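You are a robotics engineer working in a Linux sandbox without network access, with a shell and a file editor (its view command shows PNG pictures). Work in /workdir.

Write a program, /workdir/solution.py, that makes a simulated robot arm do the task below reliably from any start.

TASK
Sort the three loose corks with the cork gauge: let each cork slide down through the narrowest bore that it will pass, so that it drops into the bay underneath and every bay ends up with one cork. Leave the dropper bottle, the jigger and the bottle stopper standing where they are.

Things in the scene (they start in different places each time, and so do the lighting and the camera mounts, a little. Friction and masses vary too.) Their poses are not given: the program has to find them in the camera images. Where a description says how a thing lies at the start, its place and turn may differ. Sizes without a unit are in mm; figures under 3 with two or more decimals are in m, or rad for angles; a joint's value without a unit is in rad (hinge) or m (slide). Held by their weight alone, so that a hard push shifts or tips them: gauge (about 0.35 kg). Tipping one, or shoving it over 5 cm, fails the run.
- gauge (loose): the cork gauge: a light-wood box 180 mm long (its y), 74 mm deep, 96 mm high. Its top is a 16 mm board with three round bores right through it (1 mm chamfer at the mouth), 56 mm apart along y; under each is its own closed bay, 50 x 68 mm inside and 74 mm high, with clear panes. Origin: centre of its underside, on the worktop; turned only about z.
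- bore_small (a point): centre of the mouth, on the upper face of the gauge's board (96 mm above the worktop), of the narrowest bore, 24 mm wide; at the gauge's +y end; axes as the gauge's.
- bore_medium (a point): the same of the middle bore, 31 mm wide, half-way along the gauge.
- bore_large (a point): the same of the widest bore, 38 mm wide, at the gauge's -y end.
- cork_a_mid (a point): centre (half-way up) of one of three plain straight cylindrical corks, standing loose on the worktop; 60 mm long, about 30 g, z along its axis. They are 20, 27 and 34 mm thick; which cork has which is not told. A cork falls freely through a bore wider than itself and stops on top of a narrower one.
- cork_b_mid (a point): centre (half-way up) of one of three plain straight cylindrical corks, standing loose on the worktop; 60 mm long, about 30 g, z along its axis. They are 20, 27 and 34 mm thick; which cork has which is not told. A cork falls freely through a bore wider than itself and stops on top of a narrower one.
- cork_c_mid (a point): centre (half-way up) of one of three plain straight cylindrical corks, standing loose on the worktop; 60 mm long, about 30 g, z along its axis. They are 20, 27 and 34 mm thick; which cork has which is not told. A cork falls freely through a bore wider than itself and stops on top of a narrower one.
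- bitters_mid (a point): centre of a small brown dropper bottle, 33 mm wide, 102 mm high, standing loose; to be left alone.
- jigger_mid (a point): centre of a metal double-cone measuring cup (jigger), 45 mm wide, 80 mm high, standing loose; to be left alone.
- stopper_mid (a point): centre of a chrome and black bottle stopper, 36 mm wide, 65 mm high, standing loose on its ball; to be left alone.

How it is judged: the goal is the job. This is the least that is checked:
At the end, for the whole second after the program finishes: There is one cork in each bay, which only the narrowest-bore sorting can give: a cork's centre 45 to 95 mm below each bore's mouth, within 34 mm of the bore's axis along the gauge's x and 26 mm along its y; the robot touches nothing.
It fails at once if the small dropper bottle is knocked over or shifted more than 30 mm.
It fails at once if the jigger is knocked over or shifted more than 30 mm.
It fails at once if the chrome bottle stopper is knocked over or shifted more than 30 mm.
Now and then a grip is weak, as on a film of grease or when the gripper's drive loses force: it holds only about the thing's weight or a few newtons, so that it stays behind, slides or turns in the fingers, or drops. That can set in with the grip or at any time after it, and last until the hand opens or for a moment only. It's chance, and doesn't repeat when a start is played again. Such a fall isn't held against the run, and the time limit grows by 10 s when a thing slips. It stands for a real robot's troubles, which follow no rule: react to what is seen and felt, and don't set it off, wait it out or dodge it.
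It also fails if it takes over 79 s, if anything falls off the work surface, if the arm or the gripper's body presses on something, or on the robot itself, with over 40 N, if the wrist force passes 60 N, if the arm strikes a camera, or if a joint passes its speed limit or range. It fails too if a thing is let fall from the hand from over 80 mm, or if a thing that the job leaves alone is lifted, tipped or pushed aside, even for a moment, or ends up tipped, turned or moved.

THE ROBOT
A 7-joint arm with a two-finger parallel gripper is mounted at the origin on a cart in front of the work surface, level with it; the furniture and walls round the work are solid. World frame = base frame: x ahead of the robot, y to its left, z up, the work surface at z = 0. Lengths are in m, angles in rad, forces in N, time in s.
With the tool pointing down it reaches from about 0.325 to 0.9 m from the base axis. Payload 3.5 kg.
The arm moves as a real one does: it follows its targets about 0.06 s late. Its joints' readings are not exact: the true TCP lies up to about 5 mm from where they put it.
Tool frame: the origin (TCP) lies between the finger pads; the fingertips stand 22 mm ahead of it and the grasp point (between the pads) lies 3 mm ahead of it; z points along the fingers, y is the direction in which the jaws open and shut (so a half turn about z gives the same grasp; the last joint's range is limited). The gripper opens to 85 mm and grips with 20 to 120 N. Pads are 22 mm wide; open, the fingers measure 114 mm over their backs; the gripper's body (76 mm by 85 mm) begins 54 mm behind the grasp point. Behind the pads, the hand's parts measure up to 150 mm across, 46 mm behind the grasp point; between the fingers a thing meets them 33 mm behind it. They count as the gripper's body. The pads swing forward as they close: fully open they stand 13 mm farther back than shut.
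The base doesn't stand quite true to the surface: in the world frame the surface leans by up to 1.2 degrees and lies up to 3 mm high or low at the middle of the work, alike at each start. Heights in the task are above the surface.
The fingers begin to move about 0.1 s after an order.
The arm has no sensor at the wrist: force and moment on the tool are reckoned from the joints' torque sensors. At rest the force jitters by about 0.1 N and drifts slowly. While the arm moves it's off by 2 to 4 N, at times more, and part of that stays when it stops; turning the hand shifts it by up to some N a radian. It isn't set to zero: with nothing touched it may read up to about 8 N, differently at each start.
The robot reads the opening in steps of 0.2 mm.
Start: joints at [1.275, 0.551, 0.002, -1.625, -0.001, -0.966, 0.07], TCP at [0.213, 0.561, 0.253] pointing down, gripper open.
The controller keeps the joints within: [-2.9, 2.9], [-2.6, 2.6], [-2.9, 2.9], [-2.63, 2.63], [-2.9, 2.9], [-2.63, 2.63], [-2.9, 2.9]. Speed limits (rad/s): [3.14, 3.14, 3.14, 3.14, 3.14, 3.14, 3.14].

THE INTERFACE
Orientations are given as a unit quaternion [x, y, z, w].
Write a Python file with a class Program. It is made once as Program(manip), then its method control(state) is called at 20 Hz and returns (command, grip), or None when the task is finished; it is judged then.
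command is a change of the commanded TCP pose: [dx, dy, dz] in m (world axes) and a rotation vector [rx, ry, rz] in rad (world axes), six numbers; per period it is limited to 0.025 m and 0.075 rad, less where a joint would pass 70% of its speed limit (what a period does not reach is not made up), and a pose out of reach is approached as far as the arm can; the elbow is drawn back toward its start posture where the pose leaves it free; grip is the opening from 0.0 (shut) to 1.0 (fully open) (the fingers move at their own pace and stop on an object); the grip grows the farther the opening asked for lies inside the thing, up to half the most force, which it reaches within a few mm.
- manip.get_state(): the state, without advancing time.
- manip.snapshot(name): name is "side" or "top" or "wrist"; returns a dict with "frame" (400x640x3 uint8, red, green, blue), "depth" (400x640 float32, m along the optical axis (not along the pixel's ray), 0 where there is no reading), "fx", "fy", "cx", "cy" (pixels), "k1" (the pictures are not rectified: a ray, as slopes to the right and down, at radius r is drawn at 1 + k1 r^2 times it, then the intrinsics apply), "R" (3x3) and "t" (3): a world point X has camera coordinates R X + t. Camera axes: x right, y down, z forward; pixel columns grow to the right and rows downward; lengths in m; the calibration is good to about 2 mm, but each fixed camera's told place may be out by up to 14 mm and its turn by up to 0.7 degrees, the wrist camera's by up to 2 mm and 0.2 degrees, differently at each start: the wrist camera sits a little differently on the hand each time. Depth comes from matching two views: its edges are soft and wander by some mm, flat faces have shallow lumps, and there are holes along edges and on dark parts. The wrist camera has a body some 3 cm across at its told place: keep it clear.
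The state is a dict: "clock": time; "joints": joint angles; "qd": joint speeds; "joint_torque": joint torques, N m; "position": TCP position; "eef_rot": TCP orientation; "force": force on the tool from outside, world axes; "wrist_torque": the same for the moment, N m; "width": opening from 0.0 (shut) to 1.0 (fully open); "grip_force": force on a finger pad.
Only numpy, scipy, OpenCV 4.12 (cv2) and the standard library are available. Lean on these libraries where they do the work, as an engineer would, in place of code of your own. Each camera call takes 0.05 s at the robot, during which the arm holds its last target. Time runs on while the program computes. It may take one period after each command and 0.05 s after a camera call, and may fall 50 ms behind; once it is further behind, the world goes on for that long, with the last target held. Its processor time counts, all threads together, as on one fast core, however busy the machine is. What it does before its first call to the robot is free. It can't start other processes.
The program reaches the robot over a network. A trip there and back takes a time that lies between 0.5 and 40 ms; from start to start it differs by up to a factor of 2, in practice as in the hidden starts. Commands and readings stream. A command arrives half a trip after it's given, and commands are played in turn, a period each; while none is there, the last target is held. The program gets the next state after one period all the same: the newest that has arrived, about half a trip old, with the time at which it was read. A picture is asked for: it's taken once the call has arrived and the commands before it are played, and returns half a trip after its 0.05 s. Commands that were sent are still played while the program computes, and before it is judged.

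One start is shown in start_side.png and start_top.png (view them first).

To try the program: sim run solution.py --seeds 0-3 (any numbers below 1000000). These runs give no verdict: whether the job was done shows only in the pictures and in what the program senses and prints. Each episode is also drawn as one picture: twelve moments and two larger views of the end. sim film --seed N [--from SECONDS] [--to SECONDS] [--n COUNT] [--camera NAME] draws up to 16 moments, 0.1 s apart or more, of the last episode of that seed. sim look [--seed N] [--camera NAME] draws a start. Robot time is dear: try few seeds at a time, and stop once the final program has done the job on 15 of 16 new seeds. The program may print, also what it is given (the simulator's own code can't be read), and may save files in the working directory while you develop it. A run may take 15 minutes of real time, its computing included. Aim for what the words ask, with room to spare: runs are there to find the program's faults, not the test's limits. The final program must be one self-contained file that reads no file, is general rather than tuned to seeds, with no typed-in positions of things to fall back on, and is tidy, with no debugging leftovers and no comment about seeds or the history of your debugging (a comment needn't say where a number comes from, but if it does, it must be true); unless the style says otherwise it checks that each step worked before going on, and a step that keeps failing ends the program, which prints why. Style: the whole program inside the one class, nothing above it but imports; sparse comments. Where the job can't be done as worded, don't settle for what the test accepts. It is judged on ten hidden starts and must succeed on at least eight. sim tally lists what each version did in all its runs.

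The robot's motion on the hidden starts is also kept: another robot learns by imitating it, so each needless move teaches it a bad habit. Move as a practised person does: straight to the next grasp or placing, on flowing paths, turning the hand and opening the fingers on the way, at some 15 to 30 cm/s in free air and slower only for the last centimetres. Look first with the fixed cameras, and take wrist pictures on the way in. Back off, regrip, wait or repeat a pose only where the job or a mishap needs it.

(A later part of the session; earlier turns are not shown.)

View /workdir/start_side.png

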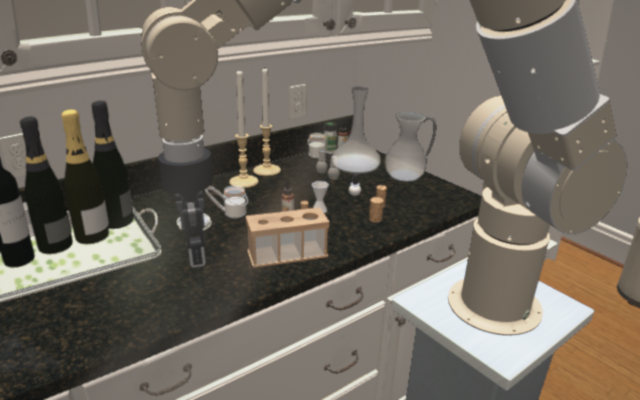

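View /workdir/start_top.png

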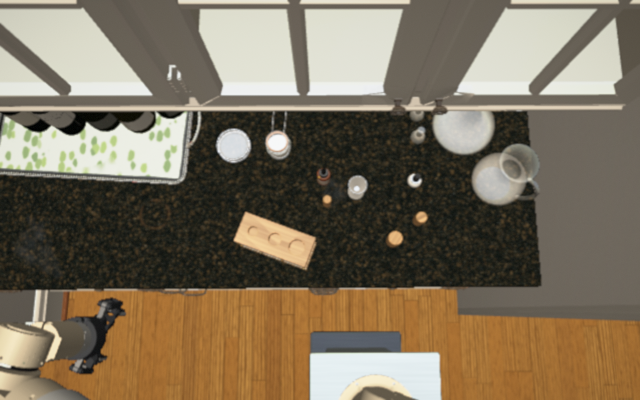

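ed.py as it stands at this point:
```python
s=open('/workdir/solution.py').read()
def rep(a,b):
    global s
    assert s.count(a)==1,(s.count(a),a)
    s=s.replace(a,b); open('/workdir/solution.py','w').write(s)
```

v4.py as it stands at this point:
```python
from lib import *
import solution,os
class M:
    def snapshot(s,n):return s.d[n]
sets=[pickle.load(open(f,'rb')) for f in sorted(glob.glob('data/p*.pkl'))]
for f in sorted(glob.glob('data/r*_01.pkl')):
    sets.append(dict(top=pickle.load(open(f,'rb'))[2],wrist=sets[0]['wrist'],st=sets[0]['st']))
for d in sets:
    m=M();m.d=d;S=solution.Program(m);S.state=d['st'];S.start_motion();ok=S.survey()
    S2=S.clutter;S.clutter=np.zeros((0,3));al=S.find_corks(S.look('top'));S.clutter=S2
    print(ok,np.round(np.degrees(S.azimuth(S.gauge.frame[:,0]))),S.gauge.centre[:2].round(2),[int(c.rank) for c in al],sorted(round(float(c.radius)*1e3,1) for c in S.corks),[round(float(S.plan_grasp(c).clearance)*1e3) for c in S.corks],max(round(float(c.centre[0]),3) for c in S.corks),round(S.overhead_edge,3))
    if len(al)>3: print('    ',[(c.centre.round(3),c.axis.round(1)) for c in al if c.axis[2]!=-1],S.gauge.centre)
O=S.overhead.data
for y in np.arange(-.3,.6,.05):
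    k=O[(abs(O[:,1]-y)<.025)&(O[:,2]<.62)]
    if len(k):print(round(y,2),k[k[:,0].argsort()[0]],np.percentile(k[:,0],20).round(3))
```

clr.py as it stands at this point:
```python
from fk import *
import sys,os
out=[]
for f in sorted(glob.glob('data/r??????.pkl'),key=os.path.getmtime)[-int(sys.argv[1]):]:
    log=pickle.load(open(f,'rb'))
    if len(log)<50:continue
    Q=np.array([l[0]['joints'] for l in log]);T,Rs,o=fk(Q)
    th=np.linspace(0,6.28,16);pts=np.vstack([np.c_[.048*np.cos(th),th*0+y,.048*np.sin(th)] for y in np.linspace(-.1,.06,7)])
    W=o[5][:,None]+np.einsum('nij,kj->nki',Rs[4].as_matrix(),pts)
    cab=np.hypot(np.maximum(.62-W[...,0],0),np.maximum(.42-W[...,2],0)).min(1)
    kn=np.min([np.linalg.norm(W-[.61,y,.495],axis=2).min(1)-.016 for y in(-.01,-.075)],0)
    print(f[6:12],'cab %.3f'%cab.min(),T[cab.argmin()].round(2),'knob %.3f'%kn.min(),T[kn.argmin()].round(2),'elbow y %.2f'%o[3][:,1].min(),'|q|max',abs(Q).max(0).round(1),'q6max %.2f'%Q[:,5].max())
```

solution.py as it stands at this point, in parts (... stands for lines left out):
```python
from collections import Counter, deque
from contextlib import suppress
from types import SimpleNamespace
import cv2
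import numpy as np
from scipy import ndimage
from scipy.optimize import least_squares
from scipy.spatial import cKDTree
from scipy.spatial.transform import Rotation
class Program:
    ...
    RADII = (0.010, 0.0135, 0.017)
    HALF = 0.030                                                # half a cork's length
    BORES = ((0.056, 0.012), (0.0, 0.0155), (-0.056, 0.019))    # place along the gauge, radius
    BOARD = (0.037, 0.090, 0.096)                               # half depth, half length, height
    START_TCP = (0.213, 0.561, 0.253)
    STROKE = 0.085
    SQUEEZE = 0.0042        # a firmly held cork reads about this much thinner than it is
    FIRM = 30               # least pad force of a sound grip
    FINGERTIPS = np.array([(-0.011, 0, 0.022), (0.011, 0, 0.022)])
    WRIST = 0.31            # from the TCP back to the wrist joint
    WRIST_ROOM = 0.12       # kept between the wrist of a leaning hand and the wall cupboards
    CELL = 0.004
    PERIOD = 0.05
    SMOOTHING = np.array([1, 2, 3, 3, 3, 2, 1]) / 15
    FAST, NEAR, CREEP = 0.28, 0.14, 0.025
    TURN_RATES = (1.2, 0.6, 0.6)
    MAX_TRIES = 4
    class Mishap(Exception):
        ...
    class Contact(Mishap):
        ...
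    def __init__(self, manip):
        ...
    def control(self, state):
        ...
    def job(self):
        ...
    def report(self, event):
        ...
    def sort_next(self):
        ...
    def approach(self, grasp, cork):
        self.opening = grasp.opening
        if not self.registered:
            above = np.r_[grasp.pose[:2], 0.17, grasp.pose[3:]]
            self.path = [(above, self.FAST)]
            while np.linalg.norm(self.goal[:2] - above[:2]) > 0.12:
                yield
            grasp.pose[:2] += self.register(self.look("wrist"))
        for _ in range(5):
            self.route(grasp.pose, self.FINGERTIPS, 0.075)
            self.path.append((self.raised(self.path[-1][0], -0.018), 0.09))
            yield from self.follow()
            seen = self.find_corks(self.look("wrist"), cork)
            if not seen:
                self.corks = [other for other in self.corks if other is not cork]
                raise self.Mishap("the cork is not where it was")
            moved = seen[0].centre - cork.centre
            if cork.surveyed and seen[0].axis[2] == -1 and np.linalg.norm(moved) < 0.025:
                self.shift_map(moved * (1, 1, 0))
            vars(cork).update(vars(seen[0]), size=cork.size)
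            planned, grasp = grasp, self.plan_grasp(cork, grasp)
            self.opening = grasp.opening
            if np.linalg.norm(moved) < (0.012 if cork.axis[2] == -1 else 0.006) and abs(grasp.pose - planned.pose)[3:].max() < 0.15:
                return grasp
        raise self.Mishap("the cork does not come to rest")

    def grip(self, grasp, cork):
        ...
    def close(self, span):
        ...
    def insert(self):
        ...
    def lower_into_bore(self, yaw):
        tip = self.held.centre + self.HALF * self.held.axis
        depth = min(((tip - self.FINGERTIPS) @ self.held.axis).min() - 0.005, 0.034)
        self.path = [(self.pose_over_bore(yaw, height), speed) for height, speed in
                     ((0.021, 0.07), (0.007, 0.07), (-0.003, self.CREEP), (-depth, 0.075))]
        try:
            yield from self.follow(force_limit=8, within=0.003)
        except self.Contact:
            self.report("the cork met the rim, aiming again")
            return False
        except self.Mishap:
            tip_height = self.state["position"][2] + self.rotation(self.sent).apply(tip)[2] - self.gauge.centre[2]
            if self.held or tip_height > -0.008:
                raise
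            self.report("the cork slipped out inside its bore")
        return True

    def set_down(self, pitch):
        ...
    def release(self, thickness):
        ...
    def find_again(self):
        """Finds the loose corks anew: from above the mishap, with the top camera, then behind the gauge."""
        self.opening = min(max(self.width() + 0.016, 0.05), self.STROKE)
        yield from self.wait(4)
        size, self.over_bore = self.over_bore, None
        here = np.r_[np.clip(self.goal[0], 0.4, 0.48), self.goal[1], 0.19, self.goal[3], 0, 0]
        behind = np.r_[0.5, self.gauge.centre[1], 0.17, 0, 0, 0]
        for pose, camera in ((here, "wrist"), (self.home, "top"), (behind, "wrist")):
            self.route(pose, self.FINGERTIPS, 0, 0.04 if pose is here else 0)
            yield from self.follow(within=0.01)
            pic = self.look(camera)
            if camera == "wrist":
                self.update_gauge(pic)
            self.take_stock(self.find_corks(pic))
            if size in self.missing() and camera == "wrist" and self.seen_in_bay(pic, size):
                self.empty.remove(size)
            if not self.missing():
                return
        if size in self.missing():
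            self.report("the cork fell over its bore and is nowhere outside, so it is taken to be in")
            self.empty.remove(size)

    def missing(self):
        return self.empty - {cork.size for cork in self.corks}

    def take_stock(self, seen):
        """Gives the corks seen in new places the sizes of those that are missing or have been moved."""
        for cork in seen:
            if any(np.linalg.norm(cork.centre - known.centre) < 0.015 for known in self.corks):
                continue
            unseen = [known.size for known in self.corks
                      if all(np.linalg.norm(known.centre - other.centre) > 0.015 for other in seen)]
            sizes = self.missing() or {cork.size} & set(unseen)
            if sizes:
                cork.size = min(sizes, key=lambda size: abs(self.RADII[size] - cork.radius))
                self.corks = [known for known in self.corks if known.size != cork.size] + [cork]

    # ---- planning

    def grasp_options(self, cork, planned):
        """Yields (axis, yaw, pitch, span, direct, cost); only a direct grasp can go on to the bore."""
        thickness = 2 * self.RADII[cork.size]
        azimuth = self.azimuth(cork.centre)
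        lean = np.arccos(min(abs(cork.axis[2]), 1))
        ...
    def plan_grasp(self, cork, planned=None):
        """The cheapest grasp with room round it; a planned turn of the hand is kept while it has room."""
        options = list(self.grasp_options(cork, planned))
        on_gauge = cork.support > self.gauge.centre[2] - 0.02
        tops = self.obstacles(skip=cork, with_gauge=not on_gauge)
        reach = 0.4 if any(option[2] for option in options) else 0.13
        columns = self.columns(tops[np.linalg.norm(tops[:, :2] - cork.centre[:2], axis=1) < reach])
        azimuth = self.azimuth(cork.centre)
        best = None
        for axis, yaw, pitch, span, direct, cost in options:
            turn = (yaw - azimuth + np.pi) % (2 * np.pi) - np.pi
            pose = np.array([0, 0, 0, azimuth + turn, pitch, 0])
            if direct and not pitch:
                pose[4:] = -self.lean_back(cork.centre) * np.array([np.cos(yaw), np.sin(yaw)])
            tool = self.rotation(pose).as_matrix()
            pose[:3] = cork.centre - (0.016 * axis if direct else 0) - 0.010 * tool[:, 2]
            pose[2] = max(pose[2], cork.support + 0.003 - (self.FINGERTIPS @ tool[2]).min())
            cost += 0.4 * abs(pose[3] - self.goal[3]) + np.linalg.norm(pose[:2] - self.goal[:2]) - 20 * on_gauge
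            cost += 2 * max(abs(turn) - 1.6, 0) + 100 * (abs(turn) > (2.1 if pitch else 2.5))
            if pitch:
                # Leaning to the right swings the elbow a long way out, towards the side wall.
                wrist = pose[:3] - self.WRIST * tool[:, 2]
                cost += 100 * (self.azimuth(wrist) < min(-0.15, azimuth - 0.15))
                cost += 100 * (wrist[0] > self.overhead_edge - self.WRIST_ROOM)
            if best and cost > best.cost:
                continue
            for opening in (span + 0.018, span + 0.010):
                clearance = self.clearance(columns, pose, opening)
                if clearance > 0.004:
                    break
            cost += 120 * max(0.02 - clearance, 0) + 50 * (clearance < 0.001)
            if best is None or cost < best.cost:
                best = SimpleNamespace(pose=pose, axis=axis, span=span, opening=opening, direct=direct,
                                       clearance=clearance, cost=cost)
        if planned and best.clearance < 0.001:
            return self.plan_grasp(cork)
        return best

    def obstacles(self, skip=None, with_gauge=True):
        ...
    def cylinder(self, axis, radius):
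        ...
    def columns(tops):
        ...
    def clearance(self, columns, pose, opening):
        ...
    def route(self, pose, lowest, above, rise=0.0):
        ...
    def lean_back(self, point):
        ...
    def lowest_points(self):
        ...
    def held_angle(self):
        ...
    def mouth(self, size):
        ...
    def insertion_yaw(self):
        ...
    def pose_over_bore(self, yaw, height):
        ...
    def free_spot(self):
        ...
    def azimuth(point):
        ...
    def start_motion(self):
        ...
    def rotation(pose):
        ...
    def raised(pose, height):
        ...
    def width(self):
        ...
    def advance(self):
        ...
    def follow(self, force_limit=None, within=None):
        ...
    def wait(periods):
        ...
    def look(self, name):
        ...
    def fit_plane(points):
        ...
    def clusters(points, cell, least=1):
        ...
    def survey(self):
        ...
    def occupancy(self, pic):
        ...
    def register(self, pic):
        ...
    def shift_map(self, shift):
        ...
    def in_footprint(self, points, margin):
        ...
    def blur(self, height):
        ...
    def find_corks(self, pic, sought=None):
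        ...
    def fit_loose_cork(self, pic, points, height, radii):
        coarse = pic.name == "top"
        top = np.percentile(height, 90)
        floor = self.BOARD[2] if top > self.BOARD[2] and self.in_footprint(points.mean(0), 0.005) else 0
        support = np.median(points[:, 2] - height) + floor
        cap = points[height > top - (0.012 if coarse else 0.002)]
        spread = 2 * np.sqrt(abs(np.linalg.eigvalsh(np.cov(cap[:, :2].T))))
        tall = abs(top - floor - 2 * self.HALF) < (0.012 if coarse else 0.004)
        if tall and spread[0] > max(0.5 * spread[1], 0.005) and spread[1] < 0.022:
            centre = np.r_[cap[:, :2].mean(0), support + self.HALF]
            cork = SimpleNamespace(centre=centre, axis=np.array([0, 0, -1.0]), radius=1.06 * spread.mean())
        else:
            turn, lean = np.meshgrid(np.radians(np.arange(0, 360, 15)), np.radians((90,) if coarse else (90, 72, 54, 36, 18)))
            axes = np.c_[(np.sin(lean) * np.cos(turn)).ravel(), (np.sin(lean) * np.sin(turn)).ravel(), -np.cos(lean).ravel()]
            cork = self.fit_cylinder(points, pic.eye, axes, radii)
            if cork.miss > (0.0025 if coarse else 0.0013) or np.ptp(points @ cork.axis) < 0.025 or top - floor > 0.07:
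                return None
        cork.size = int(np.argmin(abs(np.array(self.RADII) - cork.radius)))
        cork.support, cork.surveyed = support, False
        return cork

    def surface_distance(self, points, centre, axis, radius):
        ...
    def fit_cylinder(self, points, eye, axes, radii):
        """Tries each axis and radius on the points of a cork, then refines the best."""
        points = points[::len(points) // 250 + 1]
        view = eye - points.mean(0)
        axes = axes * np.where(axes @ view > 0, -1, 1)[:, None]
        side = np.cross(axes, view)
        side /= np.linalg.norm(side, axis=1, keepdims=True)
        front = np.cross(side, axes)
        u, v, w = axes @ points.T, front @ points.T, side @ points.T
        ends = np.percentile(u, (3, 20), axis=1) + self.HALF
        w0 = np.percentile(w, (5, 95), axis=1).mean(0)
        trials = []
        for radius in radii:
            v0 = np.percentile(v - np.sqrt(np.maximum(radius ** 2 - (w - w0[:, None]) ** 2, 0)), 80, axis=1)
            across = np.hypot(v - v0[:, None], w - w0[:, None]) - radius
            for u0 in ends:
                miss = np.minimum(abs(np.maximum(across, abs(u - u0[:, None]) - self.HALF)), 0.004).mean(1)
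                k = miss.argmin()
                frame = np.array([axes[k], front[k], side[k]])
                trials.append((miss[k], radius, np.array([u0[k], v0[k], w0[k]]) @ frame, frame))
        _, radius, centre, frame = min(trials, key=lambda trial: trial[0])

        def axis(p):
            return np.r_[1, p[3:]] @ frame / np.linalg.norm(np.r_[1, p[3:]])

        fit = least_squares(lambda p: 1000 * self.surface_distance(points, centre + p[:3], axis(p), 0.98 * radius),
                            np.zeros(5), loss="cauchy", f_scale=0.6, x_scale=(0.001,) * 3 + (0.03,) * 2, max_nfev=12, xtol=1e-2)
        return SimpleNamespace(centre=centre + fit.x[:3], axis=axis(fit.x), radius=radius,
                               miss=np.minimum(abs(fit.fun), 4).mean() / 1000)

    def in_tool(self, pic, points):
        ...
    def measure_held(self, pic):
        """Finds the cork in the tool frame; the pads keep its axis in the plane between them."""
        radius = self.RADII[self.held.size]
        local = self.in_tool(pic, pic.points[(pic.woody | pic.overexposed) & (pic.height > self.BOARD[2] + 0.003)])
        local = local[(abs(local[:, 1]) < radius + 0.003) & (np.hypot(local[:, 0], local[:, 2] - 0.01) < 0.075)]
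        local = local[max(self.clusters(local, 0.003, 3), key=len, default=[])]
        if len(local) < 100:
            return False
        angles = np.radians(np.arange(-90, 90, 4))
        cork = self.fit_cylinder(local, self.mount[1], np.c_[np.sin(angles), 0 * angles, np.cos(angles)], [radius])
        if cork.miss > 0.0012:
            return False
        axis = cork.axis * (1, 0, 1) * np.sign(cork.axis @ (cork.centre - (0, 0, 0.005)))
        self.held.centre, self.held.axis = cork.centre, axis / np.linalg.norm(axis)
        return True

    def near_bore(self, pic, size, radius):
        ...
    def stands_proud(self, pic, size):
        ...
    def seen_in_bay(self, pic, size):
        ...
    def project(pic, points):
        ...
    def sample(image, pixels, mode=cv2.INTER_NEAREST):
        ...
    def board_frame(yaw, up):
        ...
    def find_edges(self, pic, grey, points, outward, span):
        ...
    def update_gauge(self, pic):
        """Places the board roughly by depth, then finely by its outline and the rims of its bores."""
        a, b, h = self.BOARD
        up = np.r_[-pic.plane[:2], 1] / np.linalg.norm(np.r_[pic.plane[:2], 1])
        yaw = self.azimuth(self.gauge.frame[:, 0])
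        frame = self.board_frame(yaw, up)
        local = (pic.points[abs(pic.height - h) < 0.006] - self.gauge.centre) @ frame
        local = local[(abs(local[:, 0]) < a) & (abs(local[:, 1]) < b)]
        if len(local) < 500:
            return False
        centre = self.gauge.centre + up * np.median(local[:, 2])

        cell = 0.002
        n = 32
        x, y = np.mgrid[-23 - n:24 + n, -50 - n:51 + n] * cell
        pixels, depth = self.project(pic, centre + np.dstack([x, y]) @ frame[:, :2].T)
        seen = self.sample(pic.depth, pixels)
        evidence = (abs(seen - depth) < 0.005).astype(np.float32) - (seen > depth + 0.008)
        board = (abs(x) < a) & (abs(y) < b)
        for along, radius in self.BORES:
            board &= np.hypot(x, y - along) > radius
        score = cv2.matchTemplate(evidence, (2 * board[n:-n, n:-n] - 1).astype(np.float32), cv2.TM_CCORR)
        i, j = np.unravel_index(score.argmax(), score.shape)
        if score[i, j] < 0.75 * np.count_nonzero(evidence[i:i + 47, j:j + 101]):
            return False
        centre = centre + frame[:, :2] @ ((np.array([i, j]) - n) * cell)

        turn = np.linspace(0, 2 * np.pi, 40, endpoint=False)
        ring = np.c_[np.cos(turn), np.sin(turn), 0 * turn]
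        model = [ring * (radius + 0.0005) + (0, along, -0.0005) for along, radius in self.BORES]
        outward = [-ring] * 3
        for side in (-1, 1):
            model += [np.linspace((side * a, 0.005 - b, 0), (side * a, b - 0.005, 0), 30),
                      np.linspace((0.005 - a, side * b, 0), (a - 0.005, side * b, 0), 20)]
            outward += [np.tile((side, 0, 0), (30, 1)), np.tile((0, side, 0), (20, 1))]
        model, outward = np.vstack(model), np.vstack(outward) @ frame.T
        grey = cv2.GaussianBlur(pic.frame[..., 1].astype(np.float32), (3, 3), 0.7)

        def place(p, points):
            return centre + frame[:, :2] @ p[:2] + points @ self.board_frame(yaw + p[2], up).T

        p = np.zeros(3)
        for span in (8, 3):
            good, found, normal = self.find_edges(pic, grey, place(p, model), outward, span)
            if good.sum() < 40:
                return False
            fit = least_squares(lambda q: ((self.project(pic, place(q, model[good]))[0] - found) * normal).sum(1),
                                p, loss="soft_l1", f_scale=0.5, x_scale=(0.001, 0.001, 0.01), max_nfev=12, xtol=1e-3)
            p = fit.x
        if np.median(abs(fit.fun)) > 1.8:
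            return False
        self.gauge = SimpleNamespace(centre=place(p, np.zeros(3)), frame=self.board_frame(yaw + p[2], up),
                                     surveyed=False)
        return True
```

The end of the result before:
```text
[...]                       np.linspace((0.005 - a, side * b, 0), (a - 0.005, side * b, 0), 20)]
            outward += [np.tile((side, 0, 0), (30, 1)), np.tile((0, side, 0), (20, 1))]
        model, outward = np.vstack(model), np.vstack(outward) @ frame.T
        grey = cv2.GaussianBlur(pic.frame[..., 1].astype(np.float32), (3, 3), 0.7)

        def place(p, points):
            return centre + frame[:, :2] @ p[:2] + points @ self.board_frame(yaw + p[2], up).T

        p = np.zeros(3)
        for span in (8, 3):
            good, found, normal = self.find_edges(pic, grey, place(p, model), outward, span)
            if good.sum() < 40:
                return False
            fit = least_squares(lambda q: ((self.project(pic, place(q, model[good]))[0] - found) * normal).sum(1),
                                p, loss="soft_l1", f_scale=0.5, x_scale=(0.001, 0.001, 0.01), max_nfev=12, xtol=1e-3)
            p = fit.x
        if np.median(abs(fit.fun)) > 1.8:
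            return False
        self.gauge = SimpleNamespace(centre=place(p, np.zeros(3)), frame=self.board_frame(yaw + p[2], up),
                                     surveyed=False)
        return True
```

```bash
cd /workdir; python3 - <<'E'
from ed import rep
import ed
rep("(0.016 * axis if direct","(0.020 * axis if direct")
rep("""        depth = min(((tip - self.FINGERTIPS) @ self.held.axis).min() - 0.005, 0.034)
""","""        depth = min(((tip - self.FINGERTIPS) @ self.held.axis).min() - 0.004, 0.045)
        if depth < 0.02:
            raise self.Mishap("the cork sits too deep in the fingers to be lowered far enough")
""")
rep("""        if len(local) < 100:
            return False
""","""        if len(local) < 300:
            if self.state["grip_force"] < self.FIRM:
                self.held = None
                raise self.Mishap("the cork is no longer between the fingers")
            return False
""")
s=ed.s
a=s.index("    def take_stock");b=s.index("    # ---- planning")
rep(s[a:b],'''    def take_stock(self, seen):
        """Takes corks seen in new places for those that are missing."""
        for cork in seen:
            if self.missing() and all(np.linalg.norm(cork.centre - known.centre) > 0.015 for known in self.corks):
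                cork.size = min(self.missing(), key=lambda size: abs(self.RADII[size] - cork.radius))
                self.corks.append(cork)

''')
rep("""        here = np.r_[np.clip(self.goal[0], 0.4, 0.48), self.goal[1], 0.19, self.goal[3], 0, 0]
        behind = np.r_[0.5, self.gauge.centre[1], 0.17, 0, 0, 0]
""","""        nearest, farthest = self.front_edge + 0.08, self.overhead_edge - self.WRIST_ROOM
        here = np.r_[np.clip(self.goal[0], nearest, farthest), self.goal[1], 0.19, self.goal[3], 0, 0]
        behind = np.r_[farthest, self.gauge.centre[1], 0.17, 0, 0, 0]
""")
rep("""            if np.linalg.norm(moved) < (0.012 if cork.axis[2] == -1 else 0.006) and abs(grasp.pose - planned.pose)[3:].max() < 0.15:
""","""            still = np.linalg.norm(moved) < (0.012 if cork.axis[2] == -1 else 0.006)
            if still and abs(grasp.pose - planned.pose)[3:].max() < 0.15:
""")
rep("""        support = np.median(points[:, 2] - height) + floor
""","""        if not 0.014 < top - floor < 0.072 and not floor:
            return None
        support = np.median(points[:, 2] - height) + floor
""")
rep("if not 0.014 < top - floor < 0.072 and not floor:","if not floor and not 0.014 < top < 0.072:")
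rep("""            turn, lean = np.meshgrid(np.radians(np.arange(0, 360, 15)), np.radians((90,) if coarse else (90, 72, 54, 36, 18)))
            axes = np.c_[(np.sin(lean) * np.cos(turn)).ravel(), (np.sin(lean) * np.sin(turn)).ravel(), -np.cos(lean).ravel()]
""","""            turn, lean = np.radians(np.mgrid[0:360:15, 90 if coarse else 18:91:18].reshape(2, -1))
            axes = np.c_[np.sin(lean) * np.cos(turn), np.sin(lean) * np.sin(turn), -np.cos(lean)]
""")
rep(" < 0.025 or top - floor > 0.07:"," < 0.025:")
rep("""x_scale=(0.001,) * 3 + (0.03,) * 2, max_nfev=12, xtol=1e-2)""","""x_scale=(0.001,) * 3 + (0.03,) * 2,
                            max_nfev=12, xtol=1e-2)""")
rep("""        cork = self.fit_cylinder(local, self.mount[1], np.c_[np.sin(angles), 0 * angles, np.cos(angles)], [radius])
""","""        axes = np.c_[np.sin(angles), 0 * angles, np.cos(angles)]
        cork = self.fit_cylinder(local, self.mount[1], axes, [radius])
""")
rep("""        cell = 0.002
        n = 32
""","""        cell, n = 0.002, 32     # the search spans more than the bores' spacing, so it cannot settle one bore off
""")
rep("""        score = cv2.matchTemplate(evidence, (2 * board[n:-n, n:-n] - 1).astype(np.float32), cv2.TM_CCORR)
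""","""        template = (2 * board[n:-n, n:-n] - 1).astype(np.float32)
        score = cv2.matchTemplate(evidence, template, cv2.TM_CCORR)
""")
rep("evidence[i:i + 47, j:j + 101]","evidence[i:i + template.shape[0], j:j + template.shape[1]]")
rep("        if score[i, j] < 0.75 * np.count_nonzero(evidence[i:i + template.shape[0], j:j + template.shape[1]]):","        rows, columns = template.shape\n        if score[i, j] < 0.75 * np.count_nonzero(evidence[i:i + rows, j:j + columns]):")
E
awk 'length>120{print FILENAME": "FNR": "$0}' solution.py; python3 v4.py | grep -c '^True'; python3 v4.py | grep -c '^False'
cat solution.py tail.py > dev.py; sim run dev.py --seeds 30,35-41 > o.txt 2>&1 || (cat o.txt; sim run dev.py --seeds 35-42 > o.txt); grep -v 'drawn\|printed' o.txt | cut -c1-150; python3 clr.py 8
```

```text
solution.py: 433:         return np.vstack([self.FINGERTIPS, self.held.centre + self.cylinder(self.held.axis, self.RADII[self.held.size])])
48
0
seed 30: ran (20.62 s)
  peaks (forces smoothed over 0.04 s; joint_speed as a share of its limit): {'wrist_N': 6.2, 'joint_speed': 0.22}
    id 739456
      [1.38] gauge True [-0.4  1.9 -0.1]
      [1.38] shift [0.016 0.004]
      [2.19] grasp [ 0.439  0.167  0.061  1.208 -0.    -0.   ] clear 0.044 size 2 direct True span 0.034
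      [4.35] held True [-1.6 -1.1 31. ] 0.6
      [4.35] gauge True [0.7 2.7 0. ]
      [5.72] lowered True dF [1.7 1.6 2. ]
      [6.22] proud False inbay 515
      [7.38] grasp [ 0.497  0.054  0.059  1.208 -0.    -0.   ] clear 0.021 size 1 direct True span 0.027
      [9.24] weak 17.6 24.2
      [9.94] held True [-1.2 -1.1 32.5] 0.5
      [9.94] gauge True [-0.4  1.9 -0.3]
      [11.31] lowered True dF [1.5 2.4 2.2]
      [11.31] not weak 14.8 24.8
      [11.76] proud False inbay 252
      [13.72] grasp [ 0.478 -0.104  0.058  1.208 -0.    -0.   ] clear 0.066 size 0 direct True span 0.02
      [17.04] held True [-1.1 -1.  30.5] 0.5
      [17.04] gauge True [-0.2 -0.3 -0.4]
      [18.40] lowered True dF [2.2 1.9 3.2]
      [18.90] proud False inbay 2
    All three corks went down their bores.
seed 35: ran (20.87 s, 0.07 s of it while the program computed)
  peaks (forces smoothed over 0.04 s; joint_speed as a share of its limit): {'wrist_N': 6.41, 'joint_speed': 0.23}
    id 414018
      [2.14] gauge True [0.2 4.8 0.4]
      [2.14] shift [ 0.004 -0.004]
      [2.96] grasp [ 0.533 -0.017  0.057  1.208 -0.013 -0.034] clear 0.02 size 1 direct True span 0.027
      [5.82] held True [-1.3 -1.5 30.2] -0.5
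      [5.82] gauge True [-0.1  1.  -0.3]
      [7.17] lowered True dF [2.9 3.1 1.7]
      [7.67] proud False inbay 187
      [9.14] grasp [ 0.497 -0.057  0.057  1.208 -0.    -0.   ] clear 0.029 size 0 direct True span 0.02
      [12.01] held True [-1.  -1.1 29.9] 0.6
      [12.01] gauge True [-0.4  0.2 -0.2]
      [13.37] lowered True dF [2.4 2.7 3.1]
      [13.87] proud False inbay 83
      [15.13] grasp [ 0.482  0.05   0.058  0.684 -0.    -0.   ] clear 0.019 size 2 direct True span 0.034
      [17.35] held True [-1.2 -1.1 30. ] 0.3
      [17.35] gauge True [ 0.1 -0.   0.4]
      [18.66] lowered True dF [1.7 2.6 4. ]
      [19.16] proud False inbay 647
    All three corks went down their bores.
seed 36: ran (20.96 s)
  peaks (forces smoothed over 0.04 s; joint_speed as a share of its limit): {'wrist_N': 6.22, 'joint_speed': 0.22}
    id 240296
      [1.52] gauge True [-0.9  4.1 -0.1]
      [1.52] shift [0.008 0.004]
      [2.34] grasp [ 0.469  0.127  0.06   1.208 -0.    -0.   ] clear 0.023 size 1 direct True span 0.027
      [4.76] held True [-1.3 -0.7 30.9] 0.7
      [4.76] gauge True [ 0.8 -0.6 -0.3]
      [6.12] lowered True dF [1.7 2.9 2.6]
      [6.62] proud False inbay 299
      [8.04] grasp [ 0.502  0.     0.059  1.208 -0.    -0.   ] clear 0.031 size 0 direct True span 0.02
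      [10.86] held True [-0.9 -0.5 30.6] 0.7
      [10.86] gauge True [ 0.   0.2 -0.4]
      [12.22] lowered True dF [3.3 2.4 3.1]
      [12.72] proud False inbay 105
      [14.69] grasp [ 0.455 -0.097  0.059  1.208 -0.    -0.   ] clear 0.031 size 2 direct True span 0.034
      [17.41] held True [-1.1 -0.6 30.7] 0.6
      [17.41] gauge True [ 0.2 -0.2  0.7]
      [18.73] lowered True dF [2.7 1.  1.8]
      [19.23] proud False inbay 557
    All three corks went down their bores.
seed 37: ran (20.77 s)
  peaks (forces smoothed over 0.04 s; joint_speed as a share of its limit): {'wrist_N': 6.22, 'joint_speed': 0.29}
    id 677136
      [1.98] gauge False [0. 0. 0.]
      [1.98] shift [-0.008  0.   ]
      [2.73] grasp [ 0.477 -0.     0.057  1.208 -0.    -0.   ] clear 0.032 size 2 direct True span 0.034
      [4.00] weak 19.5 31.3
      [4.15] not weak 59.3 29.6
      [5.30] held True [-1.5 -1.9 40.2] 0.5
      [5.30] gauge True [-0.2 -0.8 -0.6]
      [6.82] lowered True dF [2.6 2.  2.7]
      [7.32] proud False inbay 435
      [7.98] grasp [ 0.489  0.154  0.058  1.47  -0.    -0.   ] clear 0.02 size 1 direct True span 0.027
      [10.35] held True [-0.4 -1.8 30.1] 0.5
      [10.35] gauge True [-0.2 -0.1 -0.2]
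      [11.67] lowered True dF [1.4 2.4 3.5]
      [12.17] proud False inbay 250
      [13.88] grasp [ 0.485 -0.073  0.057 -0.101 -0.     0.   ] clear 0.026 size 0 direct True span 0.02
      [17.19] held True [-1.4 -1.4 29.6] 0.6
      [17.19] gauge True [ 1.1  1.9 -0.3]
      [18.56] lowered True dF [2.3 1.9 2.4]
      [19.06] proud False inbay 57
    All three corks went down their bores.
seed 38: ran (20.66 s)
  peaks (forces smoothed over 0.04 s; joint_speed as a share of its limit): {'wrist_N': 6.3, 'joint_speed': 0.25}
    id 087097
      [1.82] gauge True [2.9 1.7 0.1]
      [1.82] shift [-0.008 -0.012]
      [2.64] corks wrist [0.4375 0.0125 0.03  ] [(array([0.4439, 0.0122, 0.0302]), array([ 0.,  0., -1.]), 0), (array([ 0.4418, -0.0544,  0.0296]), ar
      [2.64] grasp [ 0.444  0.012  0.06   1.208 -0.    -0.   ] clear 0.035 size 0 direct True span 0.02
      [5.41] held True [-1.  -0.9 30.6] -0.2
      [5.41] gauge True [-0.5  0.7 -0.4]
      [6.78] lowered True dF [1.6 3.7 1.7]
      [7.28] proud False inbay 74
      [8.94] grasp [ 0.445 -0.057  0.06   1.208 -0.    -0.   ] clear 0.046 size 1 direct True span 0.027
      [11.61] held True [-1.1 -0.8 30.4] -0.2
      [11.61] gauge True [ 0.2 -0.4  0.2]
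      [12.97] lowered True dF [2.9 1.8 1.1]
      [13.47] proud False inbay 343
      [14.84] grasp [ 0.487  0.144  0.06  -0.101 -0.     0.   ] clear 0.016 size 2 direct True span 0.034
      [17.06] held True [-1.6 -0.9 30.1] -0.2
      [17.06] gauge True [0.5 1.1 0.1]
      [18.43] lowered True dF [2.7 2.8 1.9]
      [18.93] proud False inbay 545
    All three corks went down their bores.
seed 39: ran (21.62 s, 0.05 s of it while the program computed)
  peaks (forces smoothed over 0.04 s; joint_speed as a share of its limit): {'wrist_N': 6.41, 'joint_speed': 0.24}
    id 662758
      [2.27] gauge False [0. 0. 0.]
      [2.27] shift [0.    0.004]
      [3.09] grasp [ 0.497 -0.08   0.059  1.208 -0.    -0.   ] clear 0.036 size 1 direct True span 0.027
      [6.15] held True [-1.1 -0.6 31.1] 0.2
      [6.15] gauge True [-4.7  2.7 -0. ]
      [7.52] lowered True dF [1.5 2.4 2.1]
      [8.02] proud False inbay 339
      [9.33] grasp [ 0.422  0.064  0.061  1.208 -0.    -0.   ] clear 0.019 size 0 direct True span 0.02
      [12.14] held True [-1.3 -0.4 30.8] 0.1
      [12.14] gauge True [ 0.1  0.1 -0.2]
      [13.51] lowered True dF [2.6 3.2 2.7]
      [14.01] proud False inbay 109
      [15.62] grasp [ 0.488  0.04   0.06   1.208 -0.    -0.   ] clear 0.024 size 2 direct True span 0.034
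      [18.08] held True [-1.4 -0.5 30.8] 0.3
      [18.08] gauge True [0.1 0.  0.3]
      [19.40] lowered True dF [2.5 1.5 2.6]
      [19.90] proud False inbay 495
    All three corks went down their bores.
seed 40: ran (20.84 s)
  peaks (forces smoothed over 0.04 s; joint_speed as a share of its limit): {'wrist_N': 6.71, 'joint_speed': 0.41}
    id 128329
      [1.82] gauge False [0. 0. 0.]
      [1.82] shift [0.016 0.012]
      [2.58] grasp [ 0.444  0.035  0.059  1.208 -0.    -0.   ] clear 0.041 size 2 direct True span 0.034
      [4.90] held True [-1.1 -2.9 30.9] 0.6
      [4.90] gauge True [ 0.   2.  -0.1]
      [6.27] lowered True dF [2.6 1.8 2.4]
      [6.77] proud False inbay 599
      [8.28] grasp [ 0.487 -0.103  0.057  0.423 -0.    -0.   ] clear 0.024 size 0 direct True span 0.02
      [11.49] held True [-1.1 -2.2 30. ] -0.0
      [11.49] gauge True [ 1.7  3.  -0.4]
      [12.86] lowered True dF [3.7 1.7 2.4]
      [13.36] proud False inbay 174
      [14.78] corks wrist [0.4339 0.1147 0.0294] [(array([0.4273, 0.1172, 0.0293]), array([ 0.,  0., -1.]), 1)]
      [14.78] grasp [ 0.427  0.117  0.059  1.732  0.    -0.   ] clear 0.017 size 1 direct True span 0.027
      [17.24] held True [-0.5 -2.6 30.9] 1.0
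      [17.24] gauge True [-1.5 -4.   0.3]
      [18.61] lowered True dF [1.7 3.8 2.4]
      [19.11] proud False inbay 171
    All three corks went down their bores.
seed 41: ran (24.56 s)
  peaks (forces smoothed over 0.04 s; joint_speed as a share of its limit): {'wrist_N': 6.3, 'joint_speed': 0.23}
    id 675593
      [1.72] gauge False [0. 0. 0.]
      [1.72] shift [ 0.02  -0.004]
      [2.53] grasp [ 0.462  0.055  0.061  1.208 -0.    -0.   ] clear 0.021 size 0 direct True span 0.02
      [3.74] weak 23.4 16.6
    4.0 s: the cork slipped out of the fingers
      [3.99] not weak 0.0 6.7
      [4.64] gauge False [0. 0. 0.]
      [4.64] corks wrist None [(array([0.5312, 0.0808, 0.0314]), array([ 0.,  0., -1.]), 1), (array([0.4596, 0.0548, 0.0315]), array([ 0.,  0., -1.]),
      [5.21] grasp [ 0.459  0.055  0.061  1.208 -0.    -0.   ] clear 0.022 size 0 direct True span 0.02
      [8.12] held True [-0.7 -1.4 30.5] 0.6
      [8.12] gauge True [-0.1  2.9 -0.6]
      [9.49] lowered True dF [3.6 2.4 3.7]
      [9.99] proud False inbay 3
      [11.51] grasp [ 0.532  0.081  0.061  1.208 -0.    -0.   ] clear 0.027 size 1 direct True span 0.027
      [14.07] held True [-1.4 -1.  30.3] 0.1
      [14.07] gauge True [ 0.5 -0.3  0.1]
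      [15.43] lowered True dF [2.8 2.7 2.2]
      [15.93] proud False inbay 174
      [18.00] grasp [ 0.434 -0.116  0.061  1.208 -0.    -0.   ] clear 0.124 size 2 direct True span 0.034
      [19.27] weak 15.6 31.4
      [21.02] held True [-0.6 -1.2 30.1] 0.4
      [21.02] gauge True [ 0.3 -0.5 -0.1]
      [22.38] lowered True dF [2.3 2.2 1.9]
      [22.38] not weak 12.1 31.9
      [22.83] proud False inbay 624
    All three corks went down their bores.
8 run
240296 cab 0.069 [0.5  0.   0.12] knob 0.055 [0.5  0.02 0.14] elbow y 0.09 |q|max [1.3 0.7 0.1 2.1 0.1 1.  1.4] q6max -0.34
414018 cab 0.048 [ 0.53 -0.02  0.11] knob 0.031 [ 0.53 -0.01  0.16] elbow y 0.12 |q|max [1.3 0.8 0.2 2.  0.2 1.  1.3] q6max -0.39
739456 cab 0.060 [0.5  0.4  0.12] knob 0.063 [ 0.48 -0.1   0.13] elbow y 0.08 |q|max [1.3 0.8 0.1 2.1 0.1 1.  1.4] q6max -0.35
677136 cab 0.038 [0.52 0.35 0.12] knob 0.042 [ 0.49 -0.07  0.13] elbow y 0.14 |q|max [1.3 0.8 0.3 2.1 0.4 1.  1.2] q6max -0.36
087097 cab 0.081 [0.49 0.14 0.15] knob 0.101 [ 0.45 -0.06  0.13] elbow y 0.12 |q|max [1.3 0.8 0.3 2.1 0.4 1.  1.4] q6max -0.31
662758 cab 0.057 [ 0.5  -0.08  0.08] knob 0.054 [ 0.49 -0.08  0.13] elbow y 0.10 |q|max [1.3 0.7 0.1 2.2 0.1 1.  1.4] q6max -0.28
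128329 cab 0.047 [ 0.49 -0.1   0.09] knob 0.041 [ 0.48 -0.1   0.13] elbow y 0.10 |q|max [1.3 0.8 0.2 2.2 0.2 1.  1.3] q6max -0.27
675593 cab 0.030 [0.53 0.29 0.12] knob 0.059 [0.53 0.08 0.13] elbow y 0.07 |q|max [1.3 0.8 0.1 2.1 0.1 1.  1.5] q6max -0.31
```

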